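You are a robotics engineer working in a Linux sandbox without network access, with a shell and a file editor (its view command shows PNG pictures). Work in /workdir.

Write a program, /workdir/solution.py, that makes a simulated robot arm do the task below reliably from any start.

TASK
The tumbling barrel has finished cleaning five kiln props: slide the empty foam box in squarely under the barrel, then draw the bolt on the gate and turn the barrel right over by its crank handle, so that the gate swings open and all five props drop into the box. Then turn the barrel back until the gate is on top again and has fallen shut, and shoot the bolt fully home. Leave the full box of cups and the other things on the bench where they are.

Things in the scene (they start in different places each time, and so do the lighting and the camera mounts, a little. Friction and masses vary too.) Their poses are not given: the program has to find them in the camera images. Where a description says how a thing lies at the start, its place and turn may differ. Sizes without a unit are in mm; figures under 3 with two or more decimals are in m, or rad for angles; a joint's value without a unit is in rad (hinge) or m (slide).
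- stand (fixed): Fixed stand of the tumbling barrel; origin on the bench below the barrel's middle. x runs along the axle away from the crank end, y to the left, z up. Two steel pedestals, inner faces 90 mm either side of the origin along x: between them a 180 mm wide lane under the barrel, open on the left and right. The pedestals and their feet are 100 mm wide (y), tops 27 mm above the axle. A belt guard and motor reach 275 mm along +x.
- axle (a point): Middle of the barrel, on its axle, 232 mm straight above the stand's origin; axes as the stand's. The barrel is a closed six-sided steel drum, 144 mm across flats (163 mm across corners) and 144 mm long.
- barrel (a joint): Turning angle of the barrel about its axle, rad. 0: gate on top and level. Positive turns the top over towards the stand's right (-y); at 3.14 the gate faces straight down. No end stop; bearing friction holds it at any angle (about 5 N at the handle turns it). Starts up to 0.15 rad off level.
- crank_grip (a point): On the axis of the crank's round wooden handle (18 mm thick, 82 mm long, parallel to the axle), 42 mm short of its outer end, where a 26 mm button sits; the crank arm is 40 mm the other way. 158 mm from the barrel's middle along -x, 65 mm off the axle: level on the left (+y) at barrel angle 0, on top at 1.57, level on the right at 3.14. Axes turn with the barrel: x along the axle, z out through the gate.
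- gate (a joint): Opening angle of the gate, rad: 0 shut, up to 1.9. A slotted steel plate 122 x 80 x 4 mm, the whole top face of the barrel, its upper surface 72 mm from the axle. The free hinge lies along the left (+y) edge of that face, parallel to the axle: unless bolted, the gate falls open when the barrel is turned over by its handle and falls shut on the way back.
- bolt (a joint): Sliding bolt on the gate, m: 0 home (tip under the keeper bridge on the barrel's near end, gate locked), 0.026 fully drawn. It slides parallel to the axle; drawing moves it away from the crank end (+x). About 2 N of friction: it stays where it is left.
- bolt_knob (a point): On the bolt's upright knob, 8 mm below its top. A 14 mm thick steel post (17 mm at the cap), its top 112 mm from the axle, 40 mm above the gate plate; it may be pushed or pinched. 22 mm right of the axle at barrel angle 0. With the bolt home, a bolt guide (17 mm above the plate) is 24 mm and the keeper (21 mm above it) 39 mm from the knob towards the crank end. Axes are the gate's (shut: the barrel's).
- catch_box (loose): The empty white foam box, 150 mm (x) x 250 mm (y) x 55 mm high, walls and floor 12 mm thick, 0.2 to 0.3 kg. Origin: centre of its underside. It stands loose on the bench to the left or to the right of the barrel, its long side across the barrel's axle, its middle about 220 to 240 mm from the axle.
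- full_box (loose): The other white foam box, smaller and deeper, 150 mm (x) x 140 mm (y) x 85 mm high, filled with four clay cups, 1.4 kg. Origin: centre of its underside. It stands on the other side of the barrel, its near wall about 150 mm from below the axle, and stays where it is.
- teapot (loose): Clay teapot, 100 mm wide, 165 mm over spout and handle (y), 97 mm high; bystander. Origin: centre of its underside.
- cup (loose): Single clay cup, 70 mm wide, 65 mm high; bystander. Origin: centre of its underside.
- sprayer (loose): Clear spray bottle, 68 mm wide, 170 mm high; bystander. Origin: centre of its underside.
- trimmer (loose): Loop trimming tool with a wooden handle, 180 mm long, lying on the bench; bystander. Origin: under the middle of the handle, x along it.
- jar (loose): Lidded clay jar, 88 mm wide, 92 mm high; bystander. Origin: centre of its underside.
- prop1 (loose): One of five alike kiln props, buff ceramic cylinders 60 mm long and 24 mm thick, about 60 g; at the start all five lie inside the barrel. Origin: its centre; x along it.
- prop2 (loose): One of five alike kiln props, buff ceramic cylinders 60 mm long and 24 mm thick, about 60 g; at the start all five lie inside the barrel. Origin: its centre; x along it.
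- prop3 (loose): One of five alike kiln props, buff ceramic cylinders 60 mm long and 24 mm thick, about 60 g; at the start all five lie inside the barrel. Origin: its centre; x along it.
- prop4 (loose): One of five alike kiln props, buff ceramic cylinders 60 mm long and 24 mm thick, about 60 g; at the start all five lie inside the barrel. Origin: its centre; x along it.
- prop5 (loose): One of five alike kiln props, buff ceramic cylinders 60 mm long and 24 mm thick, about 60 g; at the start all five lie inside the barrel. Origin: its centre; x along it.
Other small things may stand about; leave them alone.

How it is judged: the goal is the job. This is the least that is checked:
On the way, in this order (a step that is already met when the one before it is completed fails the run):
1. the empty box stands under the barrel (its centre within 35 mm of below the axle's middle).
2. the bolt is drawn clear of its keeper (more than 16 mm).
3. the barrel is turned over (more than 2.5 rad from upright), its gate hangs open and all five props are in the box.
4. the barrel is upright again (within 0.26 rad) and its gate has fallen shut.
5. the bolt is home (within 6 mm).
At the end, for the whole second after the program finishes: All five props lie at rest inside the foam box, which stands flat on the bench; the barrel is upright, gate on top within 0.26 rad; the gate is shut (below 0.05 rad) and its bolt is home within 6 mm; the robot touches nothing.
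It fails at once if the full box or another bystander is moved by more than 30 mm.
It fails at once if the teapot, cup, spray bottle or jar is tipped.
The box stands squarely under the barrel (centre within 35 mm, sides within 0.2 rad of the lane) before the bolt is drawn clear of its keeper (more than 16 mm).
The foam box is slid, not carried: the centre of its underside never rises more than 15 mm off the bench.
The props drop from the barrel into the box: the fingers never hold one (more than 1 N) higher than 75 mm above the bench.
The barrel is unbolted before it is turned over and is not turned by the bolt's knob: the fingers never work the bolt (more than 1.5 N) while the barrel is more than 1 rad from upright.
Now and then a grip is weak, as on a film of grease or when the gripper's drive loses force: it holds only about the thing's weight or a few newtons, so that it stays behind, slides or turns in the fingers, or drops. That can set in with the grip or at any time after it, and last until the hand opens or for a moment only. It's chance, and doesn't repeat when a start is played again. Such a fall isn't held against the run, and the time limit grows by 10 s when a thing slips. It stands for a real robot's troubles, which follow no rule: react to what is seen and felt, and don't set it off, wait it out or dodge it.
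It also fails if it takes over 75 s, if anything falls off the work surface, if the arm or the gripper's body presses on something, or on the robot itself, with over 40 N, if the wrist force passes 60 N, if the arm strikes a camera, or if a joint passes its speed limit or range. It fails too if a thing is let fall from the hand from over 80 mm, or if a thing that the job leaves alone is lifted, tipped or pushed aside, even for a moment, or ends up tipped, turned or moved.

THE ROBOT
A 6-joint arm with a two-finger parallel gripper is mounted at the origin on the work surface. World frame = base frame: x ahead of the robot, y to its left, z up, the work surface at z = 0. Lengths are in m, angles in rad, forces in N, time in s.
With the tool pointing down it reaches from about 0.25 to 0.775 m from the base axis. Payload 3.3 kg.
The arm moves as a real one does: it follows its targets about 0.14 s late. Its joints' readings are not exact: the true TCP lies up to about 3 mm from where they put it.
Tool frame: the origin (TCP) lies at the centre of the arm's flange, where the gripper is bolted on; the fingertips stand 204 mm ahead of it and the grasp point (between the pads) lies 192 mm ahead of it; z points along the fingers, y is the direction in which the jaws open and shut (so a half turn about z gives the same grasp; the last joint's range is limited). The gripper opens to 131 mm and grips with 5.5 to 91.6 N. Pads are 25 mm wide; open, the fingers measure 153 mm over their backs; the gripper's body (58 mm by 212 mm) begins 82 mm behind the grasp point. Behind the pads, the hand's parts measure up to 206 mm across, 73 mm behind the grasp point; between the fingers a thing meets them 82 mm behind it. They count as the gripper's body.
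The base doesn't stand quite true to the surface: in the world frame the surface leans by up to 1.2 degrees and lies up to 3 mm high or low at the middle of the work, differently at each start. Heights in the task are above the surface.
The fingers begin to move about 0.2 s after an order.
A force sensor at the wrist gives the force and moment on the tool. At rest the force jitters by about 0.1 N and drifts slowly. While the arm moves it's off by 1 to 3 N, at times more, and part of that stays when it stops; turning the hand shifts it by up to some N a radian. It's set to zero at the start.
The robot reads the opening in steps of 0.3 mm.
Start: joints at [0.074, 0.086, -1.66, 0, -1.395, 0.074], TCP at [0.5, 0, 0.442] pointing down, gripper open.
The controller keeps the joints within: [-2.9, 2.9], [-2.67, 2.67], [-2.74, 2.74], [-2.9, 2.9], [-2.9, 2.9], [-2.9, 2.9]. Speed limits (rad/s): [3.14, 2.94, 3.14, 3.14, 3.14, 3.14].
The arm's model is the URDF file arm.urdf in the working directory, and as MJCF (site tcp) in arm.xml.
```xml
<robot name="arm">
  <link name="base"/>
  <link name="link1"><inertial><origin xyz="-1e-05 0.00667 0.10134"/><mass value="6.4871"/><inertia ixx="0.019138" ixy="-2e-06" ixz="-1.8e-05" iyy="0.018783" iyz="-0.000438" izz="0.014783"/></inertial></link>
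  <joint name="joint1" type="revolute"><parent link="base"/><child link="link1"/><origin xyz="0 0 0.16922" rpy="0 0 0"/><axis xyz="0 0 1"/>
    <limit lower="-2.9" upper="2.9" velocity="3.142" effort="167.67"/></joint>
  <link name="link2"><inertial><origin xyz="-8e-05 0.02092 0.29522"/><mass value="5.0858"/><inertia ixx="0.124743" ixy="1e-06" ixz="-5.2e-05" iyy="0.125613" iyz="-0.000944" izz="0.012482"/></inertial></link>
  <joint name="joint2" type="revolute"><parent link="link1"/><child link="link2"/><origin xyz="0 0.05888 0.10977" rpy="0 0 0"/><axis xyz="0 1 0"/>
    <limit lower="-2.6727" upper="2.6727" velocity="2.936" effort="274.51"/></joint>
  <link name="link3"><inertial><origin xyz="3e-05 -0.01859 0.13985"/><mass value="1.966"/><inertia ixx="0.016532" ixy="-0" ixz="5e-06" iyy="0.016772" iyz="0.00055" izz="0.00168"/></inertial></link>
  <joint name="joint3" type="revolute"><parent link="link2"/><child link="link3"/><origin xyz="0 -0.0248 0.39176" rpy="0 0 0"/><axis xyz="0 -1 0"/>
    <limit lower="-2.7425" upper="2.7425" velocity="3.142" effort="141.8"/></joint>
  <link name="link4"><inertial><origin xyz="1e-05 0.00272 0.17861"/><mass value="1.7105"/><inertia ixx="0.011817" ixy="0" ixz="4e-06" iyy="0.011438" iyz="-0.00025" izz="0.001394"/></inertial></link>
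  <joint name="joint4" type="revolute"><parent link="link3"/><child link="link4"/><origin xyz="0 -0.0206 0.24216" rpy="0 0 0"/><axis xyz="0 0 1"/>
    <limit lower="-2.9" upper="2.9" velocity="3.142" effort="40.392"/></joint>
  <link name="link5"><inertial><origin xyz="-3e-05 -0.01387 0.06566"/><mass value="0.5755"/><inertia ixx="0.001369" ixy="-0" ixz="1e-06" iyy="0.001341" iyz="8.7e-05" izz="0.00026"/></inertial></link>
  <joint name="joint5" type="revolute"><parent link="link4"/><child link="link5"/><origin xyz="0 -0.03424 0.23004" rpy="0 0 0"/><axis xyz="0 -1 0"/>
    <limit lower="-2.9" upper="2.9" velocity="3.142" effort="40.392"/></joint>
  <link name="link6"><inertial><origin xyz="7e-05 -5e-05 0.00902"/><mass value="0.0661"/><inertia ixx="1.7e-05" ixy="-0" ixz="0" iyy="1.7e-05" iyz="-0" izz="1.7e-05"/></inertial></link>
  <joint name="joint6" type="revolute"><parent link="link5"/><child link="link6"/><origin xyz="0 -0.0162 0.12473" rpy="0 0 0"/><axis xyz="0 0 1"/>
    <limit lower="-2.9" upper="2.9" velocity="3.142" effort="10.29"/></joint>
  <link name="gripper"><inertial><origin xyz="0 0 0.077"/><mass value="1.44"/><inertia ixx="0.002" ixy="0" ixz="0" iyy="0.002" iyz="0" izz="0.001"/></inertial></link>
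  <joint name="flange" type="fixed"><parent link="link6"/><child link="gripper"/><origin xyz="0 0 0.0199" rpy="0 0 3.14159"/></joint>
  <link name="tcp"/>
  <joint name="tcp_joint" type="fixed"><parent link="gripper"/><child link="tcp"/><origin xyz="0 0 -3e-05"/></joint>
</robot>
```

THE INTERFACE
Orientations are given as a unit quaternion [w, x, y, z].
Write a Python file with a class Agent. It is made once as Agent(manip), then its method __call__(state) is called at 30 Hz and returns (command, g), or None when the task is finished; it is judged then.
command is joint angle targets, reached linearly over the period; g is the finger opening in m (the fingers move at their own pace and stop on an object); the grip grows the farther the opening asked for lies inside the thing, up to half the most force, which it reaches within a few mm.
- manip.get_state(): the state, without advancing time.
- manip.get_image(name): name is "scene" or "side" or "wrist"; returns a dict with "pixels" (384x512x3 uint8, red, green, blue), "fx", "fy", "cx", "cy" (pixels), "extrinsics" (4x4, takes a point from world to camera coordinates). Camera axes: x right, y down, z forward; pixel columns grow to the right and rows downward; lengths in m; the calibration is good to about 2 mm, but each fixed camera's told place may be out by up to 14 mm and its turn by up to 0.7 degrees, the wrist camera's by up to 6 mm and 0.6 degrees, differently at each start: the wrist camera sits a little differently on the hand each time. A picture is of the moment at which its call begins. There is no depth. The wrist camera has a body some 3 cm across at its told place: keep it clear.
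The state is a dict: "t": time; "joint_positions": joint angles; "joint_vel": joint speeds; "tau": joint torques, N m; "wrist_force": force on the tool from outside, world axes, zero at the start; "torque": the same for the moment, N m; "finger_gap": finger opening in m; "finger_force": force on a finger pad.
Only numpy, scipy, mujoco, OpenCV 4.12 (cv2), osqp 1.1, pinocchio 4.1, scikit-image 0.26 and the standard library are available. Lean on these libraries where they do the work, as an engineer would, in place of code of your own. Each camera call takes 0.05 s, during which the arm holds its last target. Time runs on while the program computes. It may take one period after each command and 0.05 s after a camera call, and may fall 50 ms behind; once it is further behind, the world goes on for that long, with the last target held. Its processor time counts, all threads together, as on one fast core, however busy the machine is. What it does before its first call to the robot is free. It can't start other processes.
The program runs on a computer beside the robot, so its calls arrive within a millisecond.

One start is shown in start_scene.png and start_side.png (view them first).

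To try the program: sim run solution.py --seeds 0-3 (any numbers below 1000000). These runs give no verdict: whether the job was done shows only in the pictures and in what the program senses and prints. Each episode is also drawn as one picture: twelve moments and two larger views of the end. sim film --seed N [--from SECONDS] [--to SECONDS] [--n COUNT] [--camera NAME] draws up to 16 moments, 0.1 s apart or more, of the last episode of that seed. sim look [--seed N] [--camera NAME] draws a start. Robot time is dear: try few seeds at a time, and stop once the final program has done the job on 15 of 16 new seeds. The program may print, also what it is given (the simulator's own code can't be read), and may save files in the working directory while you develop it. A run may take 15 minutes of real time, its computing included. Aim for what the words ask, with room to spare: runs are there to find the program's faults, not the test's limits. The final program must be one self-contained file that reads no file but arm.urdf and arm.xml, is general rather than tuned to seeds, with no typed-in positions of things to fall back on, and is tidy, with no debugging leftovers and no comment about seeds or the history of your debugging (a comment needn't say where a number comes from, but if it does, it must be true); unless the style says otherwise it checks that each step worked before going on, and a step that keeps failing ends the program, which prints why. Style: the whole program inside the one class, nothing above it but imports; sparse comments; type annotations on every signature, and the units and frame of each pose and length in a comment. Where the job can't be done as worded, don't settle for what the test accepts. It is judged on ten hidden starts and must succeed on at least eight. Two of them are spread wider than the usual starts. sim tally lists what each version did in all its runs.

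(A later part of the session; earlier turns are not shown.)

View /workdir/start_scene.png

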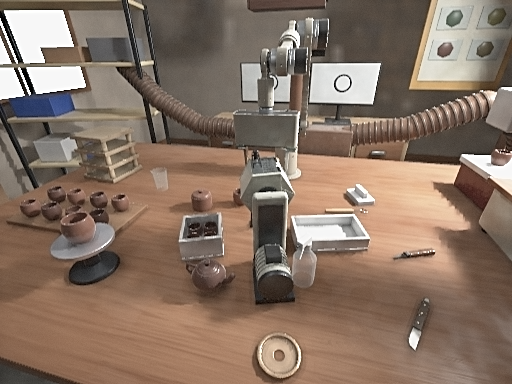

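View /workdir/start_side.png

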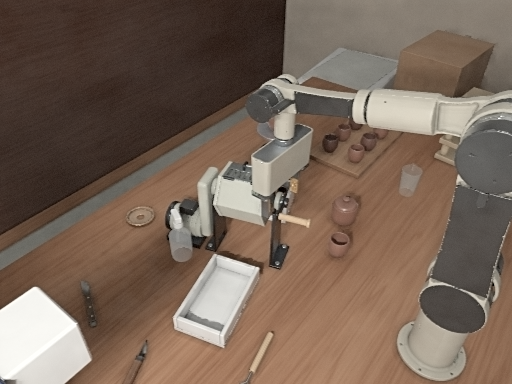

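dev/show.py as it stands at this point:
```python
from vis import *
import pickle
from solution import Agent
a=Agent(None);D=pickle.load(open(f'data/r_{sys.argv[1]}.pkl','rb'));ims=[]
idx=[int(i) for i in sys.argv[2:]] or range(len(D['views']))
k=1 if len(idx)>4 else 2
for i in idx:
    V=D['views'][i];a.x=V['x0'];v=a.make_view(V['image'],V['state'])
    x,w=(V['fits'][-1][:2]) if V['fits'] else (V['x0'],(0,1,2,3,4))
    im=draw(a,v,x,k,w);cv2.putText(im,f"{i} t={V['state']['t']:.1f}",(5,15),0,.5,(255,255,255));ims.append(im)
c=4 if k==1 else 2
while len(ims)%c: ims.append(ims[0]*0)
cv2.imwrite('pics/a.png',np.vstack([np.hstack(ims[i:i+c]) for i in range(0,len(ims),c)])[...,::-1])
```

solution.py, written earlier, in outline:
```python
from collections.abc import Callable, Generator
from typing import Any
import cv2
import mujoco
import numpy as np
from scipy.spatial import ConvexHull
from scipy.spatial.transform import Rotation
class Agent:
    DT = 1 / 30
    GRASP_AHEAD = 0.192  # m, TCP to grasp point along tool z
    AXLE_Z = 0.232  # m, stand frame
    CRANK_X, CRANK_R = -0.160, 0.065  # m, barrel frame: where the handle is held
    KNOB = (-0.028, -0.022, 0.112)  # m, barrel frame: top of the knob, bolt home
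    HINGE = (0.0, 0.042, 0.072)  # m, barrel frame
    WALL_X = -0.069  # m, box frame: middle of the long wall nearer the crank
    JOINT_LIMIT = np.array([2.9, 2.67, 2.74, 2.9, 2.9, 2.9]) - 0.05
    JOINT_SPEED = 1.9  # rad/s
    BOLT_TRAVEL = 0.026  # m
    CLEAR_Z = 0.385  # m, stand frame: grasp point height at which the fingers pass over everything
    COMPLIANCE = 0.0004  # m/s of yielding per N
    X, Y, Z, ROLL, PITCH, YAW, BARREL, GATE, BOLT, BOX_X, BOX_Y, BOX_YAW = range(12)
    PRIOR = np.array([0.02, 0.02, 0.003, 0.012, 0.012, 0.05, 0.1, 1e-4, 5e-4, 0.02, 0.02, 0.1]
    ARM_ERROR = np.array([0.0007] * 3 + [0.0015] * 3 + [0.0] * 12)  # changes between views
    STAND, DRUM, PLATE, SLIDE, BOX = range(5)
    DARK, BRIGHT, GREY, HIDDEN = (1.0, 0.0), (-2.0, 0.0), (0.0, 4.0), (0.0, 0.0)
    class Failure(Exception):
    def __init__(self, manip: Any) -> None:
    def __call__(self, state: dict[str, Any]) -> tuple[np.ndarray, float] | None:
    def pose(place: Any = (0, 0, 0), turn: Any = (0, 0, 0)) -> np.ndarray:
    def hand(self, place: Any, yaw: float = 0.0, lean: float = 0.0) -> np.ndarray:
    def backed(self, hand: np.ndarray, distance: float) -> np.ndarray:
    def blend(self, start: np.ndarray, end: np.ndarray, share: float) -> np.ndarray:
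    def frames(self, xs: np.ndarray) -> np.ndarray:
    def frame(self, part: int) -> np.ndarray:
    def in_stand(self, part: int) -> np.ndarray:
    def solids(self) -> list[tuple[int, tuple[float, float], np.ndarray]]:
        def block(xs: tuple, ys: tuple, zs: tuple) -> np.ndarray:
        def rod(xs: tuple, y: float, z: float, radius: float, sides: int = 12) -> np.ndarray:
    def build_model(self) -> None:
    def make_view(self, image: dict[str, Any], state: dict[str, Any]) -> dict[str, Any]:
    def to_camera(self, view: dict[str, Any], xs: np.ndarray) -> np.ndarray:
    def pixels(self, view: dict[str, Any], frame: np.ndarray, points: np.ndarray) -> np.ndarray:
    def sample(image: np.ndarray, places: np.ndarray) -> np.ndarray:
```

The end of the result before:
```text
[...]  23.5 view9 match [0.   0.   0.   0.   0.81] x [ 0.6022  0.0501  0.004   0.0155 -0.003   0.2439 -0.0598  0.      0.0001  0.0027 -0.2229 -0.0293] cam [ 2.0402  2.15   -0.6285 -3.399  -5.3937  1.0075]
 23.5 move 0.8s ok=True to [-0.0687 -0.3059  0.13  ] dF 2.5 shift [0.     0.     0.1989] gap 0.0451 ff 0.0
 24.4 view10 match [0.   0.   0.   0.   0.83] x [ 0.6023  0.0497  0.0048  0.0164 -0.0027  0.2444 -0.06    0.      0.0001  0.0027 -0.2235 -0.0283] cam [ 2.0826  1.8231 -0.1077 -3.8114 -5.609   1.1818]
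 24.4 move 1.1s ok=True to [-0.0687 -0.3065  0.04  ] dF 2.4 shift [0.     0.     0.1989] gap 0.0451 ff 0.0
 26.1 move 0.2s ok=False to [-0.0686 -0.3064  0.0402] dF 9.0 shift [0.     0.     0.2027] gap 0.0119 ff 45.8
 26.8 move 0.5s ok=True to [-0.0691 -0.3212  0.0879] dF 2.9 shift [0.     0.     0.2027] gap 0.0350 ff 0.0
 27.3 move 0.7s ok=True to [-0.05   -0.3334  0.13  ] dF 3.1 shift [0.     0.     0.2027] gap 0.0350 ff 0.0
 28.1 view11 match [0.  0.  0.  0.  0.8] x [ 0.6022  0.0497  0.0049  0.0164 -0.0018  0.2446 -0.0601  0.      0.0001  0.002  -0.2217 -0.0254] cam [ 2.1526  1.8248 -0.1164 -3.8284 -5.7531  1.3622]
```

```bash
cd /workdir; cat > dev/tr.py <<'E'
import pickle,sys,numpy as np
sys.path.insert(0,'/workdir');from solution import Agent
np.set_printoptions(precision=2,suppress=True,linewidth=200)
a=Agent(None);D=pickle.load(open(f'data/r_{sys.argv[1]}.pkl','rb'));a.x=D['views'][-1]['x0'];S=np.linalg.inv(a.frame(0))
st=int(sys.argv[4]) if len(sys.argv)>4 else 1
for q,s,g in D['ticks'][::st]:
    if float(sys.argv[2])<=s['t']<=float(sys.argv[3]):
        c=(S@a.forward(q))[:3,3]*1e3;p=(S@a.forward(s['joint_positions']))[:3,3]*1e3
        print(f"{s['t']:.2f}",c,p-c,'F',S[:3,:3]@s['wrist_force'],'M',S[:3,:3]@s['torque'],f"g {g*1e3:.1f} {s['finger_gap']*1e3:.1f} ff {s['finger_force']:.1f}")
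E
python dev/tr.py b58e9ad0 6.7 8.2; python dev/show.py b58e9ad0 0 1 2 3
```

View /workdir/pics/a.png

```text
6.72 [ -67.63 -307.7    38.9 ] [-0.58  0.45 13.51] F [ 1.68 -2.59 -0.14] M [-0.48 -0.01 -0.03] g 45.0 45.1 ff 0.0
6.76 [ -67.62 -307.71   37.59] [-0.58  0.45 11.02] F [ 0.8  -2.44 -0.4 ] M [-0.48 -0.01 -0.03] g 45.0 45.1 ff 0.0
6.79 [ -67.61 -307.71   36.74] [-0.56  0.43  8.62] F [ 0.86 -2.59 -1.04] M [-0.49 -0.01 -0.02] g 45.0 45.1 ff 0.0
6.83 [ -67.6  -307.72   36.27] [-0.53  0.41  6.34] F [ 1.69 -2.6  -0.73] M [-0.49 -0.02 -0.03] g 45.0 45.1 ff 0.0
6.86 [ -67.6  -307.72   36.08] [-0.48  0.38  4.31] F [ 1.22 -2.42 -0.3 ] M [-0.48 -0.01 -0.04] g 45.0 45.1 ff 0.0
6.89 [ -67.6  -307.72   36.06] [-0.42  0.33  2.67] F [ 1.17 -2.45  0.16] M [-0.48 -0.02 -0.03] g 45.0 45.1 ff 0.0
6.92 [ -67.6  -307.72   36.06] [-0.35  0.28  1.49] F [ 0.71 -1.7  -0.25] M [-0.49 -0.02 -0.03] g 45.0 45.1 ff 0.0
6.96 [ -67.6  -307.72   36.06] [-0.27  0.22  0.76] F [ 0.83 -2.19 -0.43] M [-0.48 -0.01 -0.02] g 45.0 45.1 ff 0.0
6.99 [ -67.6  -307.72   36.06] [-0.17  0.13  0.4 ] F [ 1.3  -2.18 -0.27] M [-0.48 -0.01 -0.02] g 45.0 45.1 ff 0.0
7.03 [ -67.6  -307.72   36.06] [-0.06  0.04  0.31] F [ 1.14 -2.29 -0.39] M [-0.47 -0.   -0.02] g 10.0 45.1 ff 0.0
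7.06 [ -67.6  -307.72   36.06] [ 0.02 -0.02  0.3 ] F [ 1.08 -2.21 -0.04] M [-0.47 -0.01 -0.02] g 10.0 45.1 ff 0.0
7.09 [ -67.6  -307.72   36.06] [ 0.07 -0.07  0.28] F [ 0.84 -1.97 -0.12] M [-0.48 -0.01 -0.02] g 10.0 45.1 ff 0.0
7.12 [ -67.6  -307.72   36.06] [ 0.1  -0.08  0.27] F [ 0.83 -2.31 -0.09] M [-0.47 -0.01 -0.03] g 10.0 45.1 ff 0.0
7.16 [ -67.6  -307.72   36.06] [ 0.12 -0.11  0.27] F [ 1.12 -1.97  0.15] M [-0.47  0.   -0.02] g 10.0 45.1 ff 0.0
7.19 [ -67.6  -307.72   36.06] [ 0.13 -0.11  0.26] F [ 1.12 -2.14  0.05] M [-0.47  0.   -0.02] g 10.0 45.1 ff 0.0
7.22 [ -67.6  -307.72   36.06] [ 0.13 -0.11  0.26] F [ 0.97 -2.07 -0.01] M [-0.47 -0.01 -0.02] g 10.0 45.1 ff 0.0
7.26 [ -67.6  -307.72   36.06] [ 0.14 -0.13  0.27] F [ 0.84 -2.14 -0.07] M [-0.47 -0.01 -0.02] g 10.0 42.5 ff 0.0
7.29 [ -67.6  -307.72   36.06] [ 0.14 -0.14  0.27] F [ 0.95 -1.81 -0.25] M [-0.46 -0.01 -0.02] g 10.0 37.1 ff 0.0
7.33 [ -67.6  -307.72   36.06] [ 0.14 -0.13  0.26] F [ 1.22 -2.05  0.05] M [-0.47 -0.   -0.03] g 10.0 30.6 ff 0.0
7.36 [ -67.6  -307.72   36.06] [ 0.15 -0.13  0.26] F [ 1.11 -2.22 -0.21] M [-0.47  0.   -0.03] g 10.0 23.5 ff 0.0
7.39 [ -67.6  -307.72   36.06] [ 0.15 -0.13  0.26] F [ 0.99 -2.14 -0.02] M [-0.47 -0.   -0.03] g 10.0 16.9 ff 0.0
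7.42 [ -67.6  -307.72   36.06] [ 0.15 -0.13  0.26] F [ 0.97 -2.07 -0.34] M [-0.47 -0.   -0.02] g 10.0 13.4 ff 0.0
7.46 [ -67.6  -307.72   36.06] [ 0.18 -0.14  0.27] F [ 2.15 -1.97  1.05] M [-0.45 -0.01 -0.32] g 10.0 11.9 ff 36.2
7.49 [ -67.6  -307.72   36.06] [ 0.15 -0.13  0.27] F [ 0.89 -1.84  1.45] M [-0.34  0.26  0.04] g 10.0 11.9 ff 45.8
7.53 [ -67.6  -307.7    36.05] [ 0.15 -0.14  0.26] F [ 0.97 -2.51  1.97] M [-0.42  0.18  0.02] g 10.0 11.9 ff 45.7
7.56 [ -67.61 -307.62   36.06] [ 0.15 -0.23  0.26] F [ 1.16 -2.55  2.24] M [-0.38  0.17  0.02] g 10.0 11.9 ff 45.7
7.59 [ -67.62 -307.4    36.06] [ 0.17 -0.44  0.27] F [ 1.11 -2.39  2.22] M [-0.38  0.16  0.01] g 10.0 11.9 ff 45.7
7.62 [ -67.65 -307.01   36.05] [ 0.2  -0.84  0.26] F [ 1.03 -2.32  1.93] M [-0.38  0.16  0.02] g 10.0 11.9 ff 45.7
7.66 [ -67.69 -306.43   36.05] [ 0.23 -1.41  0.27] F [ 1.2  -2.24  2.2 ] M [-0.38  0.16  0.02] g 10.0 11.9 ff 45.7
7.69 [ -67.74 -305.63   36.09] [ 0.26 -2.2   0.22] F [ 1.92 -2.95  4.95] M [-0.37  0.02 -0.04] g 10.0 11.9 ff 45.7
7.72 [ -67.81 -304.61   36.17] [ 0.3  -3.19  0.12] F [ 2.06 -3.92  9.  ] M [-0.28 -0.13 -0.09] g 10.0 11.9 ff 45.7
7.76 [ -67.5  -307.8    36.28] [0. 0. 0.] F [ 2.52 -3.98 15.18] M [ 0.07 -0.13 -0.09] g 35.0 11.9 ff 45.7
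7.79 [ -67.5  -307.8    36.28] [-0.01  0.01 -0.03] F [ 3.22 -5.   21.21] M [ 0.28 -0.29 -0.16] g 35.0 11.9 ff 45.7
7.83 [ -67.5  -307.8    36.28] [-0.03  0.01 -0.02] F [ 2.77 -4.61 18.21] M [ 0.18 -0.24 -0.14] g 35.0 11.9 ff 45.7
7.86 [ -67.5  -307.8    36.28] [-0.02  0.   -0.02] F [ 2.55 -4.48 18.02] M [ 0.21 -0.19 -0.13] g 35.0 11.9 ff 45.7
7.89 [ -67.5  -307.8    36.28] [-0.02 -0.   -0.01] F [ 2.79 -4.53 18.09] M [ 0.22 -0.19 -0.13] g 35.0 11.9 ff 45.7
7.92 [ -67.5  -307.8    36.28] [-0.02  0.   -0.01] F [ 2.69 -4.41 18.19] M [ 0.21 -0.18 -0.13] g 35.0 11.9 ff 45.7
7.96 [ -67.5  -307.8    36.28] [-0.02 -0.   -0.02] F [ 2.63 -4.48 18.13] M [ 0.22 -0.19 -0.14] g 35.0 11.9 ff 45.7
7.99 [ -67.5  -307.8    36.28] [-0.19  0.2  -0.43] F [ 0.29 -1.85 -3.44] M [-0.51  0.04 -0.01] g 35.0 14.6 ff 0.0
8.03 [ -67.5  -307.8    36.28] [-0.18  0.2  -0.39] F [ 1.62 -2.42  0.31] M [-0.47 -0.05 -0.05] g 35.0 19.6 ff 0.0
8.06 [ -67.5  -307.8    36.28] [-0.2   0.19 -0.39] F [ 1.28 -2.29 -0.03] M [-0.49 -0.01 -0.02] g 35.0 26.1 ff 0.0
8.09 [ -67.5  -307.8    36.28] [-0.2   0.22 -0.43] F [ 1.13 -1.56 -0.48] M [-0.45 -0.01 -0.02] g 35.0 30.6 ff 0.0
8.12 [ -67.5  -307.8    36.28] [-0.18  0.19 -0.37] F [ 1.31 -2.18  0.47] M [-0.47 -0.03 -0.03] g 35.0 33.0 ff 0.0
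8.16 [ -67.5  -307.8    36.28] [-0.2   0.2  -0.41] F [ 1.05 -2.12 -0.32] M [-0.47 -0.01 -0.03] g 35.0 33.9 ff 0.0
8.19 [ -67.5  -307.8    36.28] [-0.19  0.2  -0.4 ] F [ 1.42 -1.9   0.26] M [-0.46 -0.03 -0.03] g 35.0 34.5 ff 0.0
```

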